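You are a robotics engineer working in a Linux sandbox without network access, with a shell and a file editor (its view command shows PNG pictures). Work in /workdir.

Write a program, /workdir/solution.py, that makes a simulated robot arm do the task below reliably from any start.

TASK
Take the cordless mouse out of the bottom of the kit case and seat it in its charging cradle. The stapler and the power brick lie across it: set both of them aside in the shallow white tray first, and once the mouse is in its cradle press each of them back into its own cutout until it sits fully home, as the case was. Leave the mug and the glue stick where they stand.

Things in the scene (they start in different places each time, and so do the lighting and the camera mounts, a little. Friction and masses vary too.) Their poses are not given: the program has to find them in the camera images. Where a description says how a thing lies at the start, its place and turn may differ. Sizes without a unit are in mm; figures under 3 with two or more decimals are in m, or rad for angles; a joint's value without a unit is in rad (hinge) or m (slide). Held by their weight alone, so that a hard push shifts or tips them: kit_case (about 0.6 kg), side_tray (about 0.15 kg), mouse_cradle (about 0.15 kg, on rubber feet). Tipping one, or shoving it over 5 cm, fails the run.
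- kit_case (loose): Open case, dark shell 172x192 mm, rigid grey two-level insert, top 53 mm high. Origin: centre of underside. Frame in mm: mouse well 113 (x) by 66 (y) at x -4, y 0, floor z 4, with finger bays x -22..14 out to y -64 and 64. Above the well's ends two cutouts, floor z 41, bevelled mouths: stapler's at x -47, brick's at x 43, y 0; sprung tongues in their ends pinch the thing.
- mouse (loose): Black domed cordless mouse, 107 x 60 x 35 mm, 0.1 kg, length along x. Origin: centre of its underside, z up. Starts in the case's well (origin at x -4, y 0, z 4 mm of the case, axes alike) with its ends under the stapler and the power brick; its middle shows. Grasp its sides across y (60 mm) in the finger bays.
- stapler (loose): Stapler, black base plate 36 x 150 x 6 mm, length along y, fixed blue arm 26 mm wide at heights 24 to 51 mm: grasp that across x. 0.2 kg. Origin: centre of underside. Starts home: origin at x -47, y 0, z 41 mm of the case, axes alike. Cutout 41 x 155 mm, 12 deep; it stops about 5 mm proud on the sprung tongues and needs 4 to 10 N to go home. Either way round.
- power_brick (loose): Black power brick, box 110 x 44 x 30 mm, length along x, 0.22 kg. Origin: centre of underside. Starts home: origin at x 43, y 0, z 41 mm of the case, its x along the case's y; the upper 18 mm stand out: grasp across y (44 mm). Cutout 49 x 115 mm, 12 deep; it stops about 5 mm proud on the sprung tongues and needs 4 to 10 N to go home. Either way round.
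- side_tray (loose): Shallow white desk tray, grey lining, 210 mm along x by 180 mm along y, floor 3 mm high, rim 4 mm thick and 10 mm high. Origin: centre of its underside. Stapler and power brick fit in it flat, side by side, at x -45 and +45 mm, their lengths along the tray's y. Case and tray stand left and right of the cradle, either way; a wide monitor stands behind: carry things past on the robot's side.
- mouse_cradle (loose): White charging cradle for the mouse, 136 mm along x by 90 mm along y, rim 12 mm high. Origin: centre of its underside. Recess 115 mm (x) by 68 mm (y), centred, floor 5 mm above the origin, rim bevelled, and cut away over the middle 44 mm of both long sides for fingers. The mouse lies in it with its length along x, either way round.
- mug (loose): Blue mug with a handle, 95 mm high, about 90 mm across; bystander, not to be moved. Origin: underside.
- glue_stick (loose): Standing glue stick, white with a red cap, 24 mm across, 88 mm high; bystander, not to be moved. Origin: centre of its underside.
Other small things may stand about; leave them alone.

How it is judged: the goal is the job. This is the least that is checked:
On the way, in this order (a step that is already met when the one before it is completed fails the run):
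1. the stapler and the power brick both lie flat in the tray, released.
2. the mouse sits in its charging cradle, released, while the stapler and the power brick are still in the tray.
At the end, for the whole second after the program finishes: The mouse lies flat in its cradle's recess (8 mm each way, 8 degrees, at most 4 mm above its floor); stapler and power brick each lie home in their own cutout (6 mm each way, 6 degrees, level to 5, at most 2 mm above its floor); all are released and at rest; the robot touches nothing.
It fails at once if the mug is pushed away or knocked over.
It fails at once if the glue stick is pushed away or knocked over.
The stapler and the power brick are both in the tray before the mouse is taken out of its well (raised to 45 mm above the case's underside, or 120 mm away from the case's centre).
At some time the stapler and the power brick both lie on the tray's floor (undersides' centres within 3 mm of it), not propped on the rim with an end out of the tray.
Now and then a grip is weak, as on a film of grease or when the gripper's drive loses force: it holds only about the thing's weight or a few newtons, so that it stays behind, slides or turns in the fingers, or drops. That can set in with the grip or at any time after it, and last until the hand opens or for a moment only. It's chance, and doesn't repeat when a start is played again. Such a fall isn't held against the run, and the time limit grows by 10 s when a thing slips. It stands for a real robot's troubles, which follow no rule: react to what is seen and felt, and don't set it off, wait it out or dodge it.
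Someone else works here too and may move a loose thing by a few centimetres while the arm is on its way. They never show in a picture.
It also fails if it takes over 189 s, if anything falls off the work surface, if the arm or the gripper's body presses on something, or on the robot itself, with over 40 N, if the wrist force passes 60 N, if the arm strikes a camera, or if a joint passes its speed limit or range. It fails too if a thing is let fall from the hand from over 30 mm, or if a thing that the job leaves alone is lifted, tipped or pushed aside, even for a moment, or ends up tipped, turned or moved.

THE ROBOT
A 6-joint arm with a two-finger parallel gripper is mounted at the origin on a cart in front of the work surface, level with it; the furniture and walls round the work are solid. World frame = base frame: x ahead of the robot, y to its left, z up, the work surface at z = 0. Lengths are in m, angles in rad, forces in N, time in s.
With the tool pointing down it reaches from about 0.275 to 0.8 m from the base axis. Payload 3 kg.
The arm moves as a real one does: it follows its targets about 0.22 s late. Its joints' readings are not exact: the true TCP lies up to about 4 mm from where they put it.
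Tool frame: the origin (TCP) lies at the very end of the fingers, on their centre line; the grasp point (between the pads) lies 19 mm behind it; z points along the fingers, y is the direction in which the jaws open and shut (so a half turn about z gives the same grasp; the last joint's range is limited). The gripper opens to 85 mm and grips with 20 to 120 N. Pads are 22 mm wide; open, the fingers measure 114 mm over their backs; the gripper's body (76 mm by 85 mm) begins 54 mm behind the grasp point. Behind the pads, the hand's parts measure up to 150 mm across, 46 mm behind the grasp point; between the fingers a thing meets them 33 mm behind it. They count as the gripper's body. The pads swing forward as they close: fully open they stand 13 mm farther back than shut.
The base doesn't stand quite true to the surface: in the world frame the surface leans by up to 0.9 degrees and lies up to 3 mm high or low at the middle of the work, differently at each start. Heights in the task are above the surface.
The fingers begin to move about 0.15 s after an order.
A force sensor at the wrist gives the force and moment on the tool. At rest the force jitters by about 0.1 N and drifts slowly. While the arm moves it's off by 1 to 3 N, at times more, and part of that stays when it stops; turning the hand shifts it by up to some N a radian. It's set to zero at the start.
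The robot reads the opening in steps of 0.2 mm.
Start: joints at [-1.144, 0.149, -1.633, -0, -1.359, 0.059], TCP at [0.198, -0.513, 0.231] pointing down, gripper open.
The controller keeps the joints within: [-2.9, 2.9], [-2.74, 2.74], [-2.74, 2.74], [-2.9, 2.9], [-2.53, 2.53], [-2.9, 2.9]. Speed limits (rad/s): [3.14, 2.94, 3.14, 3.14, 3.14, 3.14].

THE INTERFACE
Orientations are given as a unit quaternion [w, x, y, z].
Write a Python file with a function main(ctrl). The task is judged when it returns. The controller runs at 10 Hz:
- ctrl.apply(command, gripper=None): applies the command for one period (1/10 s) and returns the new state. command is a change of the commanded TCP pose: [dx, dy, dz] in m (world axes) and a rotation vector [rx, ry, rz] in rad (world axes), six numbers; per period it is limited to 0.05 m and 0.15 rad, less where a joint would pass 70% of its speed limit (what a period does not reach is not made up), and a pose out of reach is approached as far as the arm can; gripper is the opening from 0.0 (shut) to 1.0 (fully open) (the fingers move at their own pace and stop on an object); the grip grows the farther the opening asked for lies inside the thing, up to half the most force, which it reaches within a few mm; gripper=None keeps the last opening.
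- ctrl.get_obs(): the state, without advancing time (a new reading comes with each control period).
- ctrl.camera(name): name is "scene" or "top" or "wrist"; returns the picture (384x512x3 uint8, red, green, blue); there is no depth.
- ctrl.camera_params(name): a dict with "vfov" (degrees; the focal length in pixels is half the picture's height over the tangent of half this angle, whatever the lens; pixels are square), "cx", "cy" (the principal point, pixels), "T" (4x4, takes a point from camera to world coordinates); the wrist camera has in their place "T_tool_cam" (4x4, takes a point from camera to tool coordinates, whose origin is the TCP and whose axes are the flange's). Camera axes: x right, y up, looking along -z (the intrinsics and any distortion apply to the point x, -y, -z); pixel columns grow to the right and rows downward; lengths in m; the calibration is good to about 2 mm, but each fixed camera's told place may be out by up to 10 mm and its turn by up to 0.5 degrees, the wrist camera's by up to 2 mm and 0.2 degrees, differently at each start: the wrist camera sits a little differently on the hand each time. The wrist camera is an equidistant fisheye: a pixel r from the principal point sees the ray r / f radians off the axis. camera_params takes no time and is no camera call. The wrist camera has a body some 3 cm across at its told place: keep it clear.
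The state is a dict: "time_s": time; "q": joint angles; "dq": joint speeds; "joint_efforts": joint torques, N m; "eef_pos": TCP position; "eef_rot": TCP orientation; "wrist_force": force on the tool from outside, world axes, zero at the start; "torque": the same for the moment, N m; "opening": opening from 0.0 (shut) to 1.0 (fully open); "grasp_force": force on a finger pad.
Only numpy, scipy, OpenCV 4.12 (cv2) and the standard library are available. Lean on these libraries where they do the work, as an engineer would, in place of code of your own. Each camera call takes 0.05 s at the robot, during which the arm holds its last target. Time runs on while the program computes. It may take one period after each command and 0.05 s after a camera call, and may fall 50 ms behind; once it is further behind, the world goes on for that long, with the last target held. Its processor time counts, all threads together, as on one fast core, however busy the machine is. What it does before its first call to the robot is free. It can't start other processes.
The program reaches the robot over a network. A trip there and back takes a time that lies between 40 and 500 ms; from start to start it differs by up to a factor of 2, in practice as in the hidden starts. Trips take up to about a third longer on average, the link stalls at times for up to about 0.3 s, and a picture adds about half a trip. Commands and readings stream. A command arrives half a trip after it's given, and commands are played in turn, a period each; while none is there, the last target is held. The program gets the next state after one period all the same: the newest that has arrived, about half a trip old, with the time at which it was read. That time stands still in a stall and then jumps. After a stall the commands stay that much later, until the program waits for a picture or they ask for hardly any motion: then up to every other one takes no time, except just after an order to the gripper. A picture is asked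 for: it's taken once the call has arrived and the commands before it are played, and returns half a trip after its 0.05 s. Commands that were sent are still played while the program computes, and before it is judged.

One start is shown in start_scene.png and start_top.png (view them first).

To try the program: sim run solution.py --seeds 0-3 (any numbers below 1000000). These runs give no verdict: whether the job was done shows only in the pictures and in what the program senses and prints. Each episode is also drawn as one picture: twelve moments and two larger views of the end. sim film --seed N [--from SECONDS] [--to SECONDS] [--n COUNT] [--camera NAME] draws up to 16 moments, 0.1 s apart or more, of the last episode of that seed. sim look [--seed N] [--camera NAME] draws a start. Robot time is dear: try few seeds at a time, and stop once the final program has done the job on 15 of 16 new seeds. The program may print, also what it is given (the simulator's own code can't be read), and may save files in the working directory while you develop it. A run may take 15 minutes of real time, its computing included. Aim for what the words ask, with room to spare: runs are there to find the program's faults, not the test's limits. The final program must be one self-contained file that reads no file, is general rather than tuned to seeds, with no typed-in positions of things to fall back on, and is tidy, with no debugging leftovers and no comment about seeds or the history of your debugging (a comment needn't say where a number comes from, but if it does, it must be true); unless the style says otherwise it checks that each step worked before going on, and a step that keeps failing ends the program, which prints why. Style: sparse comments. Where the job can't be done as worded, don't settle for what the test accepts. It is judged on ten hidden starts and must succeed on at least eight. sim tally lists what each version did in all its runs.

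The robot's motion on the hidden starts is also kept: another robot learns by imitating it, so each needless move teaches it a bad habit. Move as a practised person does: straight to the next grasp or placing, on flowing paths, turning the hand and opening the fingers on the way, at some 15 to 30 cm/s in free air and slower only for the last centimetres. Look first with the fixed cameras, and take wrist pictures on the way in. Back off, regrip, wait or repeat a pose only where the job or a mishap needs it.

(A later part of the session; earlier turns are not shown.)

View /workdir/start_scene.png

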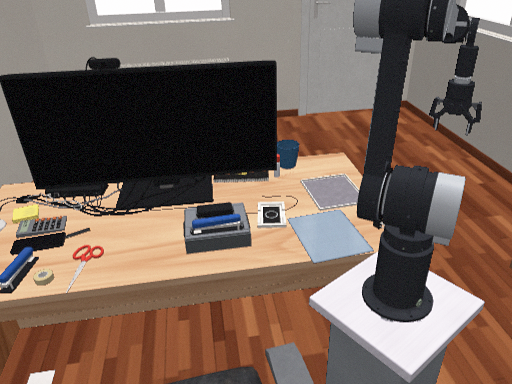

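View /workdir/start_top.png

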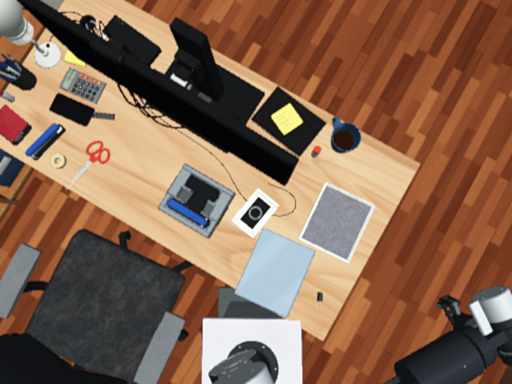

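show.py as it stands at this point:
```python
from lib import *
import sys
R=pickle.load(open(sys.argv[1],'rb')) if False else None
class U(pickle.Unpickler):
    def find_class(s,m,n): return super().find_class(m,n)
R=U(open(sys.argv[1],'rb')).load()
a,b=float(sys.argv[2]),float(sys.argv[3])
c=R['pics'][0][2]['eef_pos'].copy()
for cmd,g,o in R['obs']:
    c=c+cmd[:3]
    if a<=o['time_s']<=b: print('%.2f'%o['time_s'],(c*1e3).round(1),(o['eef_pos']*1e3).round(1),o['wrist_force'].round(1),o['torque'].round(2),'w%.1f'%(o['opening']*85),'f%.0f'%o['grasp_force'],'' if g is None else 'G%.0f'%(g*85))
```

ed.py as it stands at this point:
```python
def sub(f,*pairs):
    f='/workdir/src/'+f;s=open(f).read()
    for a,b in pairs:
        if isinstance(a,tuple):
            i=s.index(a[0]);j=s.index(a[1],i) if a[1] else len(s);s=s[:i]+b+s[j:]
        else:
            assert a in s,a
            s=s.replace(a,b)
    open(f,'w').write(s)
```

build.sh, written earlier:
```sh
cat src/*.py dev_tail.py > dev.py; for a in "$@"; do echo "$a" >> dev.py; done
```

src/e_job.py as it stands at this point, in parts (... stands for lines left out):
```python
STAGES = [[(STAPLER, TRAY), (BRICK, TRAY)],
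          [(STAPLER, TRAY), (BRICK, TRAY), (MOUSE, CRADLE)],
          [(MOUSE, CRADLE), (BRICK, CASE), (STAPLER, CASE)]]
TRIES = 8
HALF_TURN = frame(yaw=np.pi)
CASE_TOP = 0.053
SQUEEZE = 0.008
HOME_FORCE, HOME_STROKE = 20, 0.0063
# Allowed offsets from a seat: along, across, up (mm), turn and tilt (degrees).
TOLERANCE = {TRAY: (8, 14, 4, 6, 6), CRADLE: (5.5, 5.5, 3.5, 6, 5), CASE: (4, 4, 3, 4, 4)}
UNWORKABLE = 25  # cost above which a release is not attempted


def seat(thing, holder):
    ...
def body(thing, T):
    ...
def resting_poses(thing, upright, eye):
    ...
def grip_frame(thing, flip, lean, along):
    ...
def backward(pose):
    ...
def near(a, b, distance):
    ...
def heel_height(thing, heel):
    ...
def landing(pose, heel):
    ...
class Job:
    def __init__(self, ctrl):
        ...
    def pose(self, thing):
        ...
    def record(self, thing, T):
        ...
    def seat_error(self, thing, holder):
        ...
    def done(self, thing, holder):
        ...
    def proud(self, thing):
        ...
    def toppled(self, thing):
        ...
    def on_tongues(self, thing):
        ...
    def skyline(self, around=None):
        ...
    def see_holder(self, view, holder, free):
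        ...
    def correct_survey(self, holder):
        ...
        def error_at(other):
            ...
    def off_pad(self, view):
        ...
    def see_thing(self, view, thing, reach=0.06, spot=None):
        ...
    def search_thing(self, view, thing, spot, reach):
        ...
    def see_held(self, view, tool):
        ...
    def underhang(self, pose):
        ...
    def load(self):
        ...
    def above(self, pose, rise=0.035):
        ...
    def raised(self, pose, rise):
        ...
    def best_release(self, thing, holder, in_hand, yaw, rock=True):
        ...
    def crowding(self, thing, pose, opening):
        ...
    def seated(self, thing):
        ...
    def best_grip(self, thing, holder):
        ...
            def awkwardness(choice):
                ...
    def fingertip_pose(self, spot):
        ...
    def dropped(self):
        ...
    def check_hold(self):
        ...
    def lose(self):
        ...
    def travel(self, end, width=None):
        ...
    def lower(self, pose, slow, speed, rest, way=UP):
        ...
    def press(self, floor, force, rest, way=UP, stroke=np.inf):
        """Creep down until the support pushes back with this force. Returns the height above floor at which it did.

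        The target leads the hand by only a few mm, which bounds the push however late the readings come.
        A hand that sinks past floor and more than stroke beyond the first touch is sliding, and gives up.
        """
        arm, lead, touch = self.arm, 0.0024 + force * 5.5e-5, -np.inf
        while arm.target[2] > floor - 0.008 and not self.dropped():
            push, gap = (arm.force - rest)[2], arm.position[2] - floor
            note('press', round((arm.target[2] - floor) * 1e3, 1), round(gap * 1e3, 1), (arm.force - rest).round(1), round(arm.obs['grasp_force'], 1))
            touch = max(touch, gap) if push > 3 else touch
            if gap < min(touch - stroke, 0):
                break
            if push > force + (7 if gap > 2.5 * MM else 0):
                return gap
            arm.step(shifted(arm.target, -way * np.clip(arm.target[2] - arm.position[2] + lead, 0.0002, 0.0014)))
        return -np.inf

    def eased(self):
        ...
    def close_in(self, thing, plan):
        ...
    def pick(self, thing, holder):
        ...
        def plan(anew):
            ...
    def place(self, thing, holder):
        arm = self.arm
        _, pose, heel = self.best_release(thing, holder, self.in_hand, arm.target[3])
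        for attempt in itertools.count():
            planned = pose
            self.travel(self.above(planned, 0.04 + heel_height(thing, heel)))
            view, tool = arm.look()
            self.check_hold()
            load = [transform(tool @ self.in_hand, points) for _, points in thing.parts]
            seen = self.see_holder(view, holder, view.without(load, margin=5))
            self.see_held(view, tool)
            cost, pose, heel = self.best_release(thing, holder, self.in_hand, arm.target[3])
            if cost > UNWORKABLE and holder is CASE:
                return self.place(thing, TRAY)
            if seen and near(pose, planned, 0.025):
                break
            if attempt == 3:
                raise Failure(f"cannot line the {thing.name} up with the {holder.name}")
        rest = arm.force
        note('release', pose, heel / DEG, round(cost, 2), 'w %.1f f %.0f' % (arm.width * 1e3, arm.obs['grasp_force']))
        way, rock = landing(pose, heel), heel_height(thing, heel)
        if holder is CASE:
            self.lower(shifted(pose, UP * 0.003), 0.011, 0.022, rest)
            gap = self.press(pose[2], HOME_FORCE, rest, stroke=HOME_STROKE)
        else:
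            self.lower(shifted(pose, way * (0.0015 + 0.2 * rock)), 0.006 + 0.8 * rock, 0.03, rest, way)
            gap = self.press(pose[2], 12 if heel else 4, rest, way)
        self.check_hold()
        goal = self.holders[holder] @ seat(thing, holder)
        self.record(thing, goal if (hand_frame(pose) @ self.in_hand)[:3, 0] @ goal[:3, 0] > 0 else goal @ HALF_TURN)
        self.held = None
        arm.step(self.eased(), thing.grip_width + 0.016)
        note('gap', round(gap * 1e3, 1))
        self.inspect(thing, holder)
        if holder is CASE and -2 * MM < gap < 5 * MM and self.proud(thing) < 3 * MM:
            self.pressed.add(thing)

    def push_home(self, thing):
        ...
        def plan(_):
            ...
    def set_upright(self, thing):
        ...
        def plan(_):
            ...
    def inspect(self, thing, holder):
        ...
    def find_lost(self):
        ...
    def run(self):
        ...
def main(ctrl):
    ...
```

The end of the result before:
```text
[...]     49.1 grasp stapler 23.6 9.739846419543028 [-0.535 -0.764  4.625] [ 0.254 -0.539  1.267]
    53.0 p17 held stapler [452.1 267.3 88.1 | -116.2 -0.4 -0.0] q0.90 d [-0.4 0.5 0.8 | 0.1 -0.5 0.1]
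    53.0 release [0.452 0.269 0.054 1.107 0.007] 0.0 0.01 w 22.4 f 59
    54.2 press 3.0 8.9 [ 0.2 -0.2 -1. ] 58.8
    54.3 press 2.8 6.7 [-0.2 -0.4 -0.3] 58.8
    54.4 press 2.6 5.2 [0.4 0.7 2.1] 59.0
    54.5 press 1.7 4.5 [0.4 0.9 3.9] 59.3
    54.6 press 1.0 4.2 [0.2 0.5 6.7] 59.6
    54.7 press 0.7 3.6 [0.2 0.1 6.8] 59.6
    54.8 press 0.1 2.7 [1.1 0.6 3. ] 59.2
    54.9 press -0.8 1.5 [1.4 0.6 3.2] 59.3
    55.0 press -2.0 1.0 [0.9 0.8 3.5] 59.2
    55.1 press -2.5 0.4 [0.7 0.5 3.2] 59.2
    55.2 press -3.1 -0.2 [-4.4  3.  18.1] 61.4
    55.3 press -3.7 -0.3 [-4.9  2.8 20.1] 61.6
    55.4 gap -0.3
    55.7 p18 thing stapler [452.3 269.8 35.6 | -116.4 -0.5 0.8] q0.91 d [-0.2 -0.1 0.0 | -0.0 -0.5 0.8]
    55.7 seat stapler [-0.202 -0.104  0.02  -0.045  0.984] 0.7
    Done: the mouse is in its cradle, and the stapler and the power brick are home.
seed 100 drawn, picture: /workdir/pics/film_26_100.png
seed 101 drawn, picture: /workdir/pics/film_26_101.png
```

```bash
cd /workdir; cat src/*.py | grep -v "note(" > solution.py; md5sum solution.py; sim run solution.py --seeds 104-107
```

```text
bc6da451fff3514b251d47374b170a2d  solution.py
seed 104: ran (56.4 s, 0.53 s of it while the program computed)
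  peaks (forces smoothed over 0.04 s; joint_speed as a share of its limit): {'wrist_N': 37.72, 'joint_speed': 0.39}
  printed:
    stapler in the tray: 0.4 mm off, 0.5 mm high, tilted 0.8 degrees
    power brick in the tray: 0.7 mm off, 0.6 mm high, tilted 0.2 degrees
    mouse in the cradle: 1.1 mm off, 0.1 mm high, tilted 0.1 degrees
    power brick in the kit case: 0.2 mm off, 0.0 mm high, tilted 0.2 degrees
    stapler in the kit case: 0.9 mm off, 1.0 mm high, tilted 0.5 degrees
    Done: the mouse is in its cradle, and the stapler and the power brick are home.
seed 105: ran (59.75 s, 0.49 s of it while the program computed)
  peaks (forces smoothed over 0.04 s; joint_speed as a share of its limit): {'wrist_N': 39.05, 'joint_speed': 0.35}; upsets: ['side_tray was moved 29 mm at 7.8 s']
  printed:
    stapler in the tray: 0.2 mm off, 0.0 mm high, tilted 0.7 degrees
    power brick in the tray: 1.0 mm off, 0.1 mm high, tilted 0.3 degrees
    mouse in the cradle: 0.6 mm off, 0.0 mm high, tilted 0.2 degrees
    power brick in the kit case: 0.5 mm off, 0.5 mm high, tilted 0.3 degrees
    stapler in the kit case: 0.6 mm off, 0.8 mm high, tilted 0.5 degrees
    Done: the mouse is in its cradle, and the stapler and the power brick are home.
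seed 106: ran (64.82 s, 0.53 s of it while the program computed)
  peaks (forces smoothed over 0.04 s; joint_speed as a share of its limit): {'wrist_N': 26.06, 'joint_speed': 0.28}
  printed:
    stapler in the tray: 0.5 mm off, 0.0 mm high, tilted 0.4 degrees
    power brick in the tray: 0.5 mm off, 1.2 mm high, tilted 0.2 degrees
    mouse in the cradle: 2.7 mm off, 0.0 mm high, tilted 0.4 degrees
    power brick in the kit case: 0.5 mm off, 3.1 mm high, tilted 2.0 degrees
    power brick in the kit case: 0.4 mm off, 1.2 mm high, tilted 1.3 degrees
    stapler in the kit case: 0.6 mm off, 0.0 mm high, tilted 0.8 degrees
    Done: the mouse is in its cradle, and the stapler and the power brick are home.
seed 107: ran (68.38 s, 0.45 s of it while the program computed)
  peaks (forces smoothed over 0.04 s; joint_speed as a share of its limit): {'wrist_N': 28.73, 'joint_speed': 0.35}
  printed:
    stapler in the tray: 0.3 mm off, 0.0 mm high, tilted 0.2 degrees
    power brick in the tray: 1.0 mm off, 0.3 mm high, tilted 0.3 degrees
    mouse in the cradle: 2.7 mm off, 0.0 mm high, tilted 0.9 degrees
    power brick in the kit case: 0.1 mm off, 0.0 mm high, tilted 0.0 degrees
    stapler in the kit case: 0.3 mm off, 0.4 mm high, tilted 0.7 degrees
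    stapler in the kit case: 0.2 mm off, 0.4 mm high, tilted 1.2 degrees
    Done: the mouse is in its cradle, and the stapler and the power brick are home.
seed 104 drawn, picture: /workdir/pics/film_30_104.png
seed 105 drawn, picture: /workdir/pics/film_30_105.png
seed 106 drawn, picture: /workdir/pics/film_30_106.png
seed 107 drawn, picture: /workdir/pics/film_30_107.png
4 run
```

```bash
cd /workdir; cat > ends.py <<'E'
import sys,cv2,numpy as np,glob,os
ims=[]
for s in sys.argv[1:]:
    f=max(glob.glob(f'pics/film_*_{s}.png'),key=os.path.getmtime);im=cv2.imread(f)[675:].copy();cv2.putText(im,s,(10,440),0,1,(0,255,255),2);ims.append(im)
cv2.imwrite('m.png',np.vstack([np.hstack(ims[i:i+2]) for i in range(0,len(ims),2)]))
E
python3 ends.py 104 105 106 107; sim run solution.py --seeds 108-111
```

View /workdir/m.png

```text
seed 108: ran (58.38 s, 0.43 s of it while the program computed)
  peaks (forces smoothed over 0.04 s; joint_speed as a share of its limit): {'wrist_N': 47.15, 'joint_speed': 0.38}; upsets: ['side_tray was moved 27 mm at 6.0 s']
  printed:
    stapler in the tray: 0.4 mm off, 0.0 mm high, tilted 0.1 degrees
    power brick in the tray: 0.6 mm off, 1.2 mm high, tilted 0.2 degrees
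    mouse in the cradle: 1.0 mm off, 0.3 mm high, tilted 0.6 degrees
    power brick in the kit case: 1.0 mm off, 1.6 mm high, tilted 0.2 degrees
    stapler in the kit case: 0.9 mm off, 0.3 mm high, tilted 0.6 degrees
    Done: the mouse is in its cradle, and the stapler and the power brick are home.
seed 109: ran (66.02 s, 0.52 s of it while the program computed)
  peaks (forces smoothed over 0.04 s; joint_speed as a share of its limit): {'wrist_N': 31.09, 'joint_speed': 0.44}
  printed:
    stapler in the tray: 0.6 mm off, 0.0 mm high, tilted 0.9 degrees
    power brick in the tray: 1.0 mm off, 0.4 mm high, tilted 0.1 degrees
    mouse in the cradle: 0.5 mm off, 0.0 mm high, tilted 1.1 degrees
    power brick in the kit case: 0.2 mm off, 1.5 mm high, tilted 0.4 degrees
    stapler in the kit case: 0.5 mm off, 0.0 mm high, tilted 1.1 degrees
    Done: the mouse is in its cradle, and the stapler and the power brick are home.
seed 110: ran (61.03 s, 0.54 s of it while the program computed)
  peaks (forces smoothed over 0.04 s; joint_speed as a share of its limit): {'wrist_N': 25.56, 'joint_speed': 0.3}
  printed:
    stapler in the tray: 0.1 mm off, 0.0 mm high, tilted 0.4 degrees
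    power brick in the tray: 0.8 mm off, 0.7 mm high, tilted 0.2 degrees
    mouse in the cradle: 1.5 mm off, 0.0 mm high, tilted 1.1 degrees
    power brick in the kit case: 0.3 mm off, 1.2 mm high, tilted 0.1 degrees
    stapler in the kit case: 1.2 mm off, 0.0 mm high, tilted 0.8 degrees
    Done: the mouse is in its cradle, and the stapler and the power brick are home.
seed 111: ran (56.54 s, 0.42 s of it while the program computed)
  peaks (forces smoothed over 0.04 s; joint_speed as a share of its limit): {'wrist_N': 32.48, 'joint_speed': 0.34}
  printed:
    stapler in the tray: 1.3 mm off, 0.0 mm high, tilted 0.5 degrees
    power brick in the tray: 0.4 mm off, 0.8 mm high, tilted 0.2 degrees
    mouse in the cradle: 1.3 mm off, 0.0 mm high, tilted 0.6 degrees
    power brick in the kit case: 0.5 mm off, 0.8 mm high, tilted 0.3 degrees
    stapler in the kit case: 0.2 mm off, 0.9 mm high, tilted 0.3 degrees
    Done: the mouse is in its cradle, and the stapler and the power brick are home.
seed 108 drawn, picture: /workdir/pics/film_34_108.png
seed 109 drawn, picture: /workdir/pics/film_34_109.png
seed 110 drawn, picture: /workdir/pics/film_34_110.png
seed 111 drawn, picture: /workdir/pics/film_34_111.png
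4 run
```

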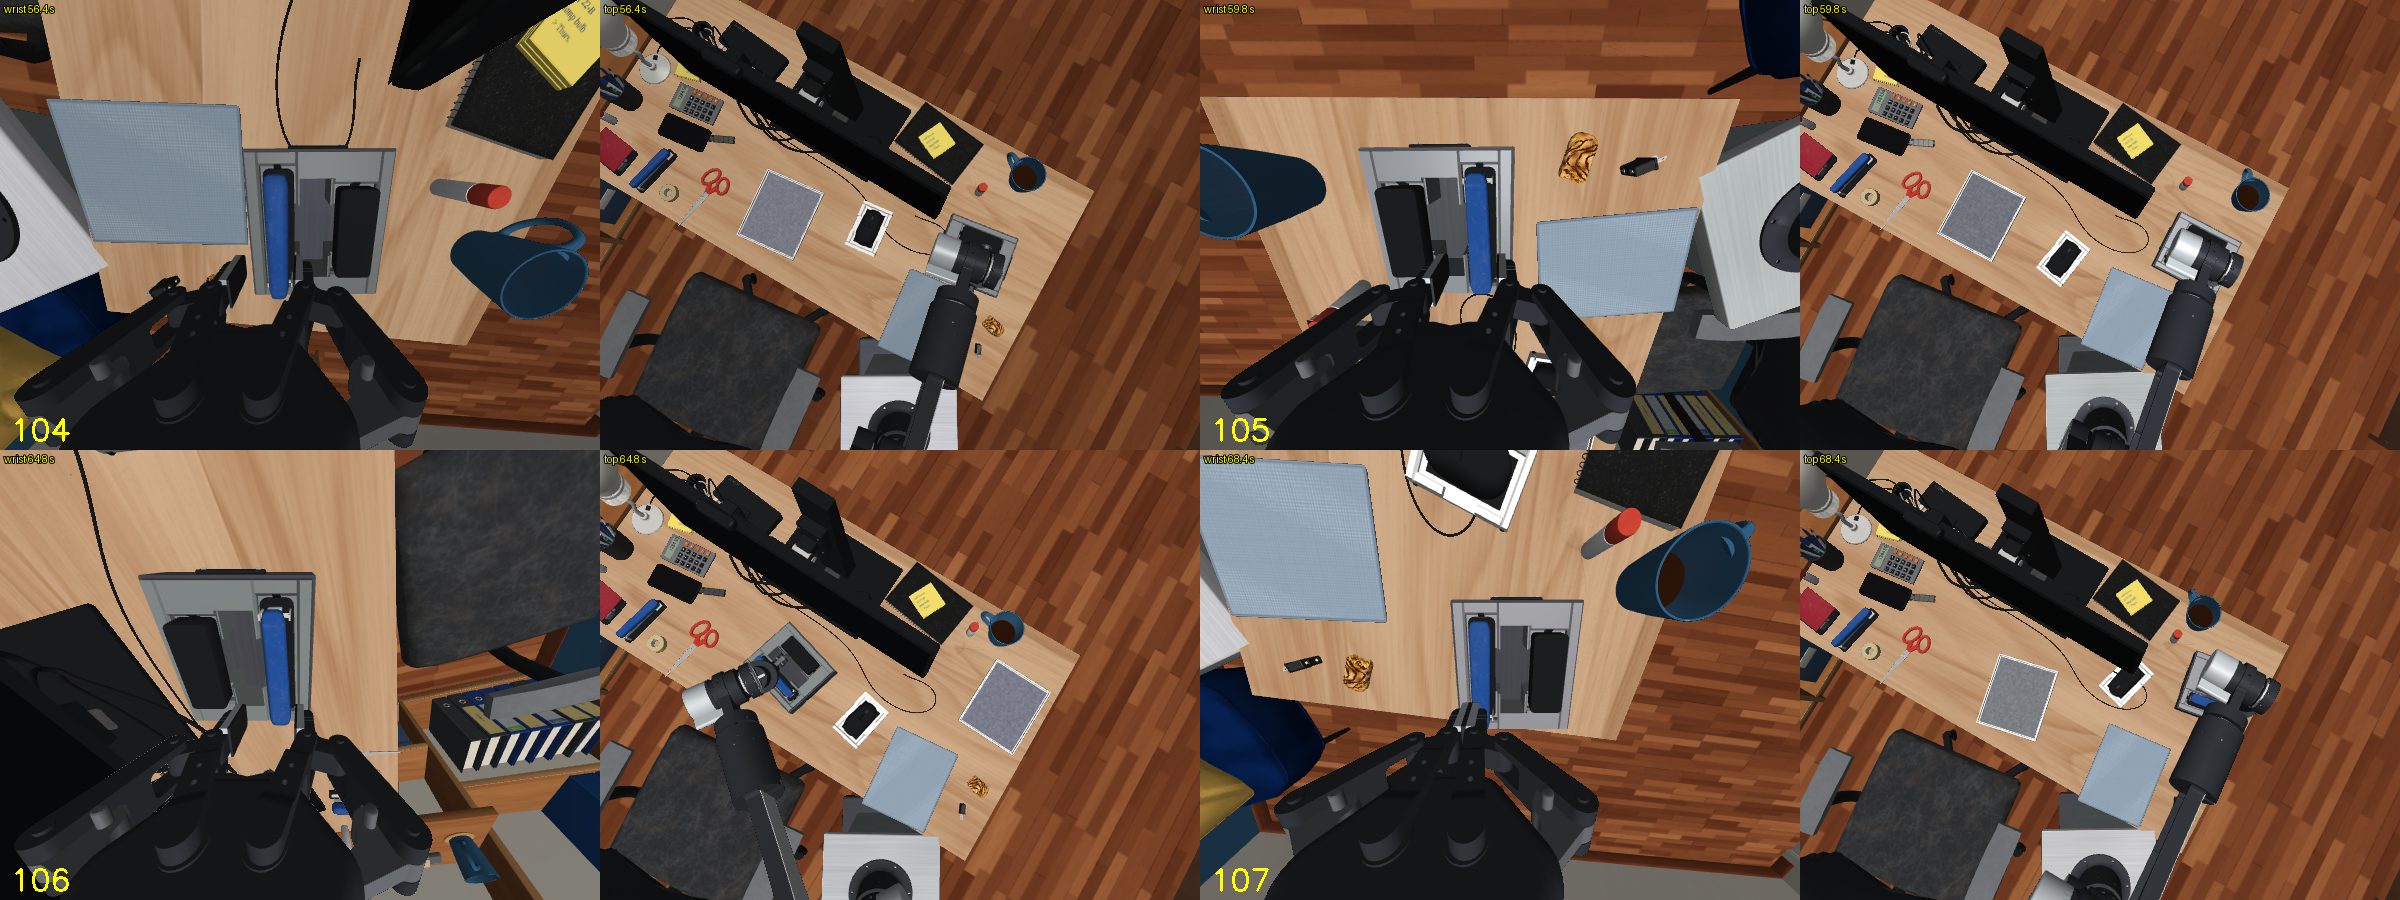

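```bash
cd /workdir; python3 ends.py 108 109 110 111; sh build.sh; sim run dev.py --seeds 108 2>&1 | grep 'seed\|peaks\|run_\|gap'; f=$(ls -t d/run_*.pkl | head -1); python3 - $f <<'E'
import pickle,numpy as np,sys,os
R=pickle.load(open(sys.argv[1],'rb'))
F=np.array([np.linalg.norm(o['wrist_force']) for _,_,o in R['obs']]);t=np.array([o['time_s'] for _,_,o in R['obs']])
print([(round(a,1),round(b)) for a,b in zip(t,F) if b>20]);k=t[F.argmax()]
os.system(f'python3 show.py {sys.argv[1]} {k-1.6} {k+.6} | cut -c1-110')
E
```

View /workdir/m.png

```text
seed 108: ran (58.48 s, 0.38 s of it while the program computed)
  peaks (forces smoothed over 0.04 s; joint_speed as a share of its limit): {'wrist_N': 46.67, 'joint_speed': 0.38}; upsets: ['side_tray was moved 27 mm at 6.0 s']
    10.6 gap -1.2
    20.3 gap 1.8
    34.3 gap -1.0
    44.8 gap 1.4
    55.8 gap -1.4
    d/run_cf9913cc.pkl
seed 108 drawn, picture: /workdir/pics/film_35_108.png
54.27 [ 405.1 -271.9   58.2] [ 405.  -272.8   61.2] [ 0.2 -0.5 -1.8] [-0.    0.01 -0.01] w22.6 f59 
54.36 [ 405.1 -271.9   57.7] [ 404.9 -272.8   60.1] [ 0.5  0.2 -0.6] [ 0.02 -0.01  0.  ] w22.6 f59 
54.46 [ 405.1 -271.9   56.6] [ 405.2 -272.4   59.5] [-0.1 -0.2 -0.9] [-0.02  0.01 -0.01] w22.6 f59 
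54.57 [ 405.1 -271.9   56. ] [ 405.2 -272.4   59.1] [-0.4 -0.2  1.6] [0.07 0.07 0.01] w22.6 f59 
54.66 [ 405.1 -271.9   55.6] [ 405.3 -272.4   58.6] [-0.6 -0.3  2.3] [-0.02  0.16 -0.04] w22.6 f59 
54.77 [ 405.1 -271.9   55.2] [ 405.3 -272.4   57.7] [0.1 1.  2.8] [ 0.07  0.09 -0.05] w22.6 f59 
54.83 [ 405.1 -271.9   54.3] [ 405.3 -272.4   57.3] [0.4 1.6 3.3] [ 0.09  0.05 -0.05] w22.6 f59 
54.83 [ 405.1 -271.9   53.8] [ 405.3 -272.4   57.3] [0.4 1.6 3.3] [ 0.09  0.05 -0.05] w22.6 f59 
55.06 [ 405.1 -271.9   53.6] [ 405.4 -272.5   56.3] [-0.7  2.  14.2] [ 0.17  0.33 -0.01] w22.6 f61 
55.17 [ 405.1 -271.9   52.9] [ 405.4 -272.5   56.2] [-1.8  1.7 17.3] [ 0.16  0.57 -0.01] w22.6 f61 
55.26 [ 405.1 -271.9   52.7] [ 405.5 -272.5   55.6] [0.7 0.4 0.2] [ 0.06 -0.01  0.03] w22.6 f59 
55.37 [ 405.1 -271.9   52.2] [ 405.5 -272.3   54.3] [-0.6 -2.   5.3] [-0.22  0.01 -0.01] w22.6 f60 
55.46 [ 405.1 -271.9   50.9] [ 405.5 -272.3   54.3] [-2.3 -1.1 17.8] [ 0.04  0.3  -0.01] w22.6 f61 
55.57 [ 405.1 -271.9   50.7] [ 405.5 -272.3   54.2] [-2.3 -0.9 17.8] [ 0.05  0.3  -0.  ] w22.6 f61 
55.66 [ 405.1 -271.9   50.5] [ 405.5 -272.3   54.2] [-6.4  2.5 35.2] [ 0.69  0.98 -0.  ] w22.6 f63 
55.77 [ 405.1 -271.9   54.2] [ 405.5 -272.3   54.1] [-6.8  3.4 42.6] [0.83 1.07 0.02] w22.6 f64 G40
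55.86 [ 405.1 -271.9   54.2] [ 405.5 -272.3   54.1] [-7.1  3.5 46.1] [0.9  1.1  0.01] w22.6 f65 
55.97 [ 405.1 -271.9   54.2] [ 405.4 -272.2   53.5] [-0.3 -0.5  0.3] [-0.03  0.01 -0.01] w27.2 f0 
56.07 [ 405.1 -271.9   54.2] [ 405.2 -272.1   53.1] [-0.3 -0.4  0.3] [-0.02 -0.01 -0.01] w39.9 f0 
56.37 [ 405.1 -271.9   57.1] [ 405.2 -272.1   53.1] [-0.3 -0.4 -0. ] [-0.01  0.02 -0.01] w40.4 f0 
[(np.float64(10.8), 22), (np.float64(44.7), 23), (np.float64(44.8), 30), (np.float64(44.9), 32), (np.float64(55.7), 36), (np.float64(55.8), 43), (np.float64(55.9), 47)]
```

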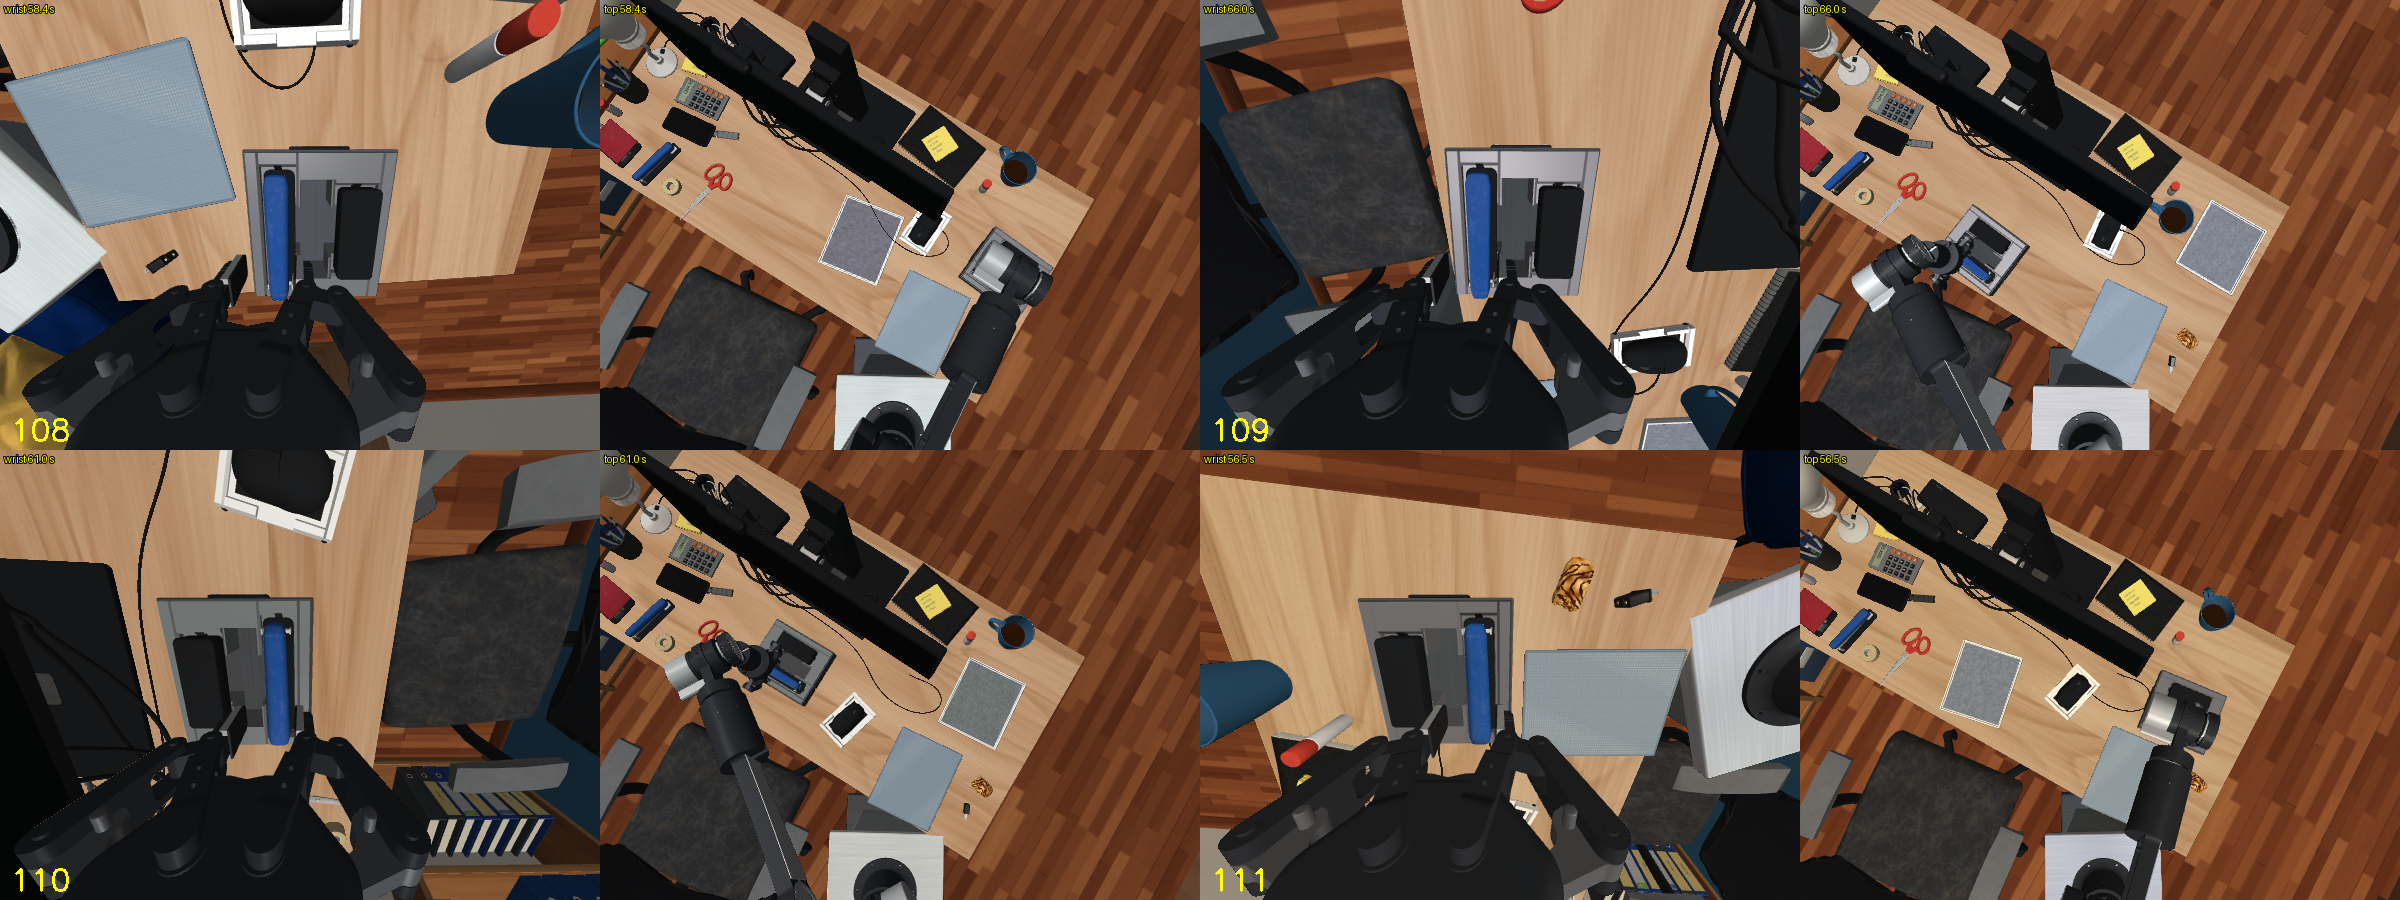

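```bash
cd /workdir; python3 - <<'E'
from ed import sub
sub('e_job.py',
("arm, lead, touch = self.arm, 0.0024 + force * 5.5e-5, -np.inf","arm, touch = self.arm, -np.inf"),
("arm.step(shifted(arm.target, -way * np.clip(arm.target[2] - arm.position[2] + lead, 0.0002, 0.0014)))",
 "advance = np.clip(arm.target[2] - arm.position[2] + PRESS_LEAD, 0.00015, 0.0012)\n            arm.step(shifted(arm.target, -way * advance))"),
("HOME_FORCE, HOME_STROKE = 20, 0.0063","HOME_FORCE, HOME_STROKE, PRESS_LEAD = 20, 0.0063, 0.0027"),
("-2 * MM < gap < 5 * MM and","-3.5 * MM < gap < 5 * MM and"),
)
E
sh build.sh VERBOSE=True; sim run dev.py --seeds 107,108 2>&1 | grep -v ' grip \| home \| holder \| thing ' | awk '$1+0>44 || /seed|peaks|Done/'
```

```text
seed 107: ran (64.13 s, 0.4 s of it while the program computed)
  peaks (forces smoothed over 0.04 s; joint_speed as a share of its limit): {'wrist_N': 24.74, 'joint_speed': 0.36}
    45.4 p11 held power brick [570.3 -354.6 85.8 | -111.3 0.3 -0.1] q1.00 d [-0.3 0.4 -1.2 | 0.1 0.2 -0.0]
    45.4 release [ 0.572 -0.355  0.055  1.195 -0.007] 0.0 0.0 w 42.3 f 62
    46.5 press 3.0 10.1 [ 0.   0.1 -0.1] 62.3
    46.6 press 2.9 7.9 [0.1 0.2 0.1] 62.3
    46.7 press 2.7 5.9 [-0.   0.4  2.1] 62.5
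    46.8 press 2.6 5.0 [-0.9  1.   7.4] 63.0
    46.9 press 2.3 4.7 [-1.5  1.2  8.3] 63.2
    47.0 press 2.0 4.6 [-2.   0.9  8.6] 63.2
    47.1 press 1.9 4.4 [-2.2  0.9  9.2] 63.3
    47.2 press 1.7 4.3 [-2.4  1.2  9.6] 63.3
    47.3 press 1.6 4.1 [-2.5  1.2 10. ] 63.4
    47.4 press 1.4 4.0 [-2.4  1.4  9.7] 63.4
    47.5 press 1.3 3.9 [-2.2  1.5  9.8] 63.4
    47.6 press 1.1 3.5 [0.1 0.8 5.4] 62.9
    47.7 press 0.8 2.6 [1.1 0.3 4.9] 62.9
    47.8 press -0.1 2.2 [1.8 0.2 4.4] 62.9
    47.9 press -0.5 1.9 [ 2.  -0.1  4.8] 62.9
    48.0 press -0.8 1.4 [1.8 0.4 4.7] 62.9
    48.1 press -1.3 0.8 [1.5 0.2 4.9] 62.9
    48.2 press -1.9 0.4 [ 0.6  0.3 10.3] 63.5
    48.3 press -2.3 0.4 [ 0.6  0.4 10.4] 63.5
    48.4 press -2.5 0.4 [-0.3  1.  11.2] 63.5
    48.5 press -2.6 0.4 [-1.9  1.9 12.8] 63.6
    48.6 press -2.8 0.3 [-3.1  3.3 23.9] 65.1
    48.7 gap 0.3
    49.0 seat power brick [ 0.024 -0.249  0.     0.063  0.036] -0.2
    54.1 grasp stapler 26.1 0.0 [0.197 0.736 0.182] [ 0.239 -0.124  1.188]
    58.1 p14 held stapler [487.7 -320.3 91.2 | -111.3 0.2 -0.3] q0.91 d [-0.2 0.4 0.5 | 0.0 0.4 -0.1]
    58.1 release [ 0.486 -0.321  0.059  1.198 -0.01 ] 0.0 0.0 w 22.4 f 59
    59.4 press 3.0 12.9 [0.1 0.4 0.5] 58.7
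    59.5 press 2.8 10.6 [ 0.2 -0.2  0.3] 58.7
    59.5 press 2.7 8.4 [0.1 1.5 3. ] 59.0
    59.6 press 2.5 6.6 [0.5 2.  5.4] 59.3
    59.8 press 2.4 5.3 [0.9 4.1 8.6] 59.7
    59.9 press 2.2 4.4 [1.7 2.4 5.5] 59.3
    59.9 press 1.7 3.9 [1.5 2.1 7.2] 59.5
    60.0 press 1.2 3.6 [1.  2.5 7.5] 59.6
    60.1 press 0.9 3.4 [1.  2.6 7.9] 59.6
    60.2 press 0.7 3.1 [0.8 2.8 8.5] 59.7
    60.4 press 0.4 2.8 [ 0.2  3.2 12.3] 60.1
    60.5 press 0.1 2.7 [-0.8  3.1 14.2] 60.4
    60.5 press -0.1 2.7 [-1.3  3.2 16.7] 60.7
    60.6 press -0.2 2.6 [-1.1  2.6 16.6] 60.7
    60.8 press -0.4 1.1 [2.1 0.5 4.8] 59.4
    60.9 press -1.6 0.8 [2.3 1.2 9.8] 59.9
    60.9 press -1.9 0.8 [2.3 1.2 9.8] 59.9
    61.0 press -2.1 0.8 [2.3 1.2 9.8] 59.9
    61.1 press -2.2 0.7 [-1.1  4.  18.3] 61.0
    61.2 press -2.4 0.7 [-1.7  4.9 26.4] 62.0
    61.4 gap 0.7
    61.6 seat stapler [0.201 1.025 0.426 0.061 0.909] 1.5
    Done: the mouse is in its cradle, and the stapler and the power brick are home.
seed 108: ran (67.64 s, 0.47 s of it while the program computed)
  peaks (forces smoothed over 0.04 s; joint_speed as a share of its limit): {'wrist_N': 38.79, 'joint_speed': 0.38}; upsets: ['side_tray was moved 27 mm at 6.1 s']
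    44.2 press 3.0 9.4 [-0.1  0.5 -0.2] 56.6
    44.3 press 2.9 7.4 [0.5 0.5 1.6] 56.7
    44.4 press 2.7 5.9 [0.8 1.7 1.6] 55.8
    44.5 press 2.6 5.0 [-0.7  0.7  7.8] 57.0
    44.6 press 2.3 4.7 [-1.7  1.5  8.1] 56.7
    44.7 press 2.0 4.5 [-1.7  1.5  8.1] 56.6
    44.8 press 1.8 4.3 [-1.9  1.8  8. ] 56.6
    44.9 press 1.6 4.1 [-2.2  1.8  7.9] 56.6
    45.0 press 1.4 3.9 [-2.5  2.   7.8] 56.6
    45.1 press 1.2 3.4 [-1.   1.3  7.9] 56.6
    45.2 press 0.7 3.2 [-1.   1.2  7.6] 56.6
    45.3 press 0.5 3.0 [-1.   1.2  7.8] 56.6
    45.4 press 0.3 2.7 [-0.9  1.   7.7] 56.6
    45.5 press 0.0 2.3 [-1.   0.9  7.9] 56.6
    45.6 press -0.4 2.1 [-1.1  1.   7.7] 56.6
    45.7 press -0.6 1.8 [-1.1  1.1  7.8] 56.6
    45.8 press -0.9 1.5 [-1.2  1.1  7.8] 56.6
    45.9 press -1.2 1.2 [-1.1  1.2  7.6] 56.6
    46.0 press -1.5 1.0 [-1.1  1.2  7.8] 56.6
    46.1 press -1.7 0.7 [-1.1  1.2  7.7] 56.6
    46.2 press -2.0 0.4 [-1.2  1.1  7.6] 56.6
    46.3 press -2.3 0.1 [-1.4  1.1  7.7] 56.6
    46.4 press -2.6 -0.2 [-1.5  1.1  7.6] 56.6
    46.5 press -2.9 -0.5 [-1.3  1.1  7.6] 56.6
    46.6 press -3.2 -0.7 [-1.2  1.5  7.5] 56.6
    46.7 press -3.4 -0.9 [-1.8  1.7 10.5] 57.0
    46.8 press -3.6 -1.0 [-2.1  2.1 12.4] 56.9
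    46.9 press -3.8 -1.0 [-2.9  2.4 14.5] 56.8
    47.0 press -3.9 -1.1 [-3.2  2.7 16.5] 56.9
    47.1 press -4.1 -1.1 [-3.6  3.  18.1] 56.8
    47.2 press -4.2 -1.2 [-3.8  3.2 19.7] 56.8
    47.3 press -4.4 -1.2 [-3.7  3.1 20.7] 56.7
    47.4 gap -1.2
    47.7 seat power brick [ 0.648  0.745  3.489 -0.354  0.758] 4.0
    49.9 press 5.0 14.0 [ 0.   0.4 -0.1] 0.0
    50.0 press 4.9 10.5 [-0.2  0.1  0.2] 0.0
    50.1 press 4.7 8.2 [0.  0.5 0.2] 0.0
    50.2 press 4.6 6.7 [ 0.3 -0.1  0.1] 0.0
    50.3 press 4.0 6.2 [-0.6  0.7  4.6] 2.1
    50.4 press 3.5 6.2 [0.2 2.9 5.9] 2.8
    50.5 press 3.4 5.9 [-0.7  2.6  8. ] 3.8
    50.6 press 3.2 5.6 [-1.2  2.4  9.4] 4.6
    50.7 press 2.9 5.5 [-1.8  2.6 10.9] 5.3
    50.8 press 2.8 5.4 [-2.2  2.7 12.9] 6.3
    50.9 press 2.6 5.4 [-2.8  2.9 14.7] 7.3
    51.0 press 2.5 5.3 [-3.2  3.1 16.3] 8.0
    51.1 press 2.3 5.3 [-3.5  3.3 17.7] 8.7
    51.2 press 2.2 5.3 [-3.8  3.2 18.5] 9.1
    51.3 press 2.0 5.2 [-4.1  3.1 18.9] 9.3
    51.4 press 1.9 5.1 [-4.3  3.4 20.4] 10.1
    51.5 press 1.7 5.1 [-4.7  3.6 21.5] 10.6
    51.6 press 1.6 5.0 [-4.2  3.4 19.2] 9.6
    51.7 press 1.4 3.8 [-0.3 -0.3  5. ] 2.4
    51.8 press 1.1 3.0 [-1.  -1.9 11.3] 5.7
    51.9 press 0.3 3.0 [-0.9 -1.9 10.9] 5.3
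    52.0 press 0.2 3.0 [-0.9 -1.9 10.9] 5.3
    52.1 press 0.0 3.0 [-2.5 -0.8 11.9] 5.9
    52.2 press -0.1 3.0 [-3.1 -0.3 12.3] 6.1
    52.3 press -0.3 2.9 [-3.9  0.7 24.9] 12.4
    52.4 press -0.4 2.9 [-3.9  0.6 24.9] 12.3
    52.5 press -0.6 2.9 [-3.9  0.8 24.9] 12.3
    52.6 press -0.7 3.0 [-3.9  0.6 24.7] 12.3
    52.7 press -0.9 3.0 [-4.4  1.  25.1] 12.5
    52.8 press -1.0 2.9 [-6.   1.9 26.1] 13.0
    52.9 press -1.2 2.9 [-6.   1.9 26.2] 13.0
    53.0 press -1.3 2.9 [-6.   1.9 26.2] 13.0
    53.1 press -1.5 2.9 [-6.1  2.  26.9] 13.3
    53.2 press -1.6 2.9 [-6.6  3.  38.4] 19.1
    53.2 pushgap 2.9
    53.6 seat power brick [0.313 1.637 1.036 0.462 0.841] 1.2
    58.3 grasp stapler 24.9 0.0 [-0.386 -0.389 -0.101] [0.118 0.134 1.12 ]
    61.7 p20 held stapler [406.9 -272.8 86.7 | -124.8 -0.0 0.3] q0.86 d [0.1 -0.1 1.7 | -0.1 -0.3 0.2]
    61.7 release [ 0.407 -0.274  0.055  0.963  0.009] 0.0 0.0 w 22.4 f 59
    63.1 press 3.0 9.7 [-0.1 -0.3  0.1] 58.7
    63.2 press 2.9 7.4 [-0.4 -0.6  0.5] 58.7
    63.3 press 2.7 5.5 [-0.1  0.2 -0. ] 58.7
    63.4 press 2.6 4.4 [0.4 0.5 1.2] 58.8
    63.5 press 1.7 4.0 [-0.1  1.   3.5] 59.1
    63.6 press 1.3 3.8 [-0.5  1.4  5.4] 59.3
    63.7 press 1.1 3.5 [-0.8  0.6  6.4] 59.4
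    63.8 press 0.8 2.8 [-0.4  0.8  6.3] 59.5
    63.9 press 0.1 2.3 [0.5 2.  6.4] 59.5
    64.0 press -0.4 1.9 [1.  2.7 7.3] 59.5
    64.1 press -0.8 1.5 [1.1 3.  8.1] 59.6
    64.2 press -1.2 1.2 [ 0.2  2.9 13.3] 60.2
    64.3 press -1.5 0.4 [ 2.   0.1 -0.2] 58.8
    64.4 press -2.3 -0.3 [ 1.9 -0.3  3.8] 59.2
    64.5 press -3.0 -0.5 [ 2.1 -0.3  4. ] 59.2
    64.6 press -3.2 -0.8 [-1.8  1.5 11.7] 60.3
    64.7 press -3.5 -0.8 [-2.6  2.4 19.6] 61.2
    64.8 press -3.6 -0.9 [-3.1  3.  25.8] 62.0
    64.9 gap -0.9
    65.2 seat stapler [-0.107  0.58   0.127  0.017  0.633] 0.2
    Done: the mouse is in its cradle, and the stapler and the power brick are home.
seed 107 drawn, picture: /workdir/pics/film_37_107.png
seed 108 drawn, picture: /workdir/pics/film_37_108.png
```

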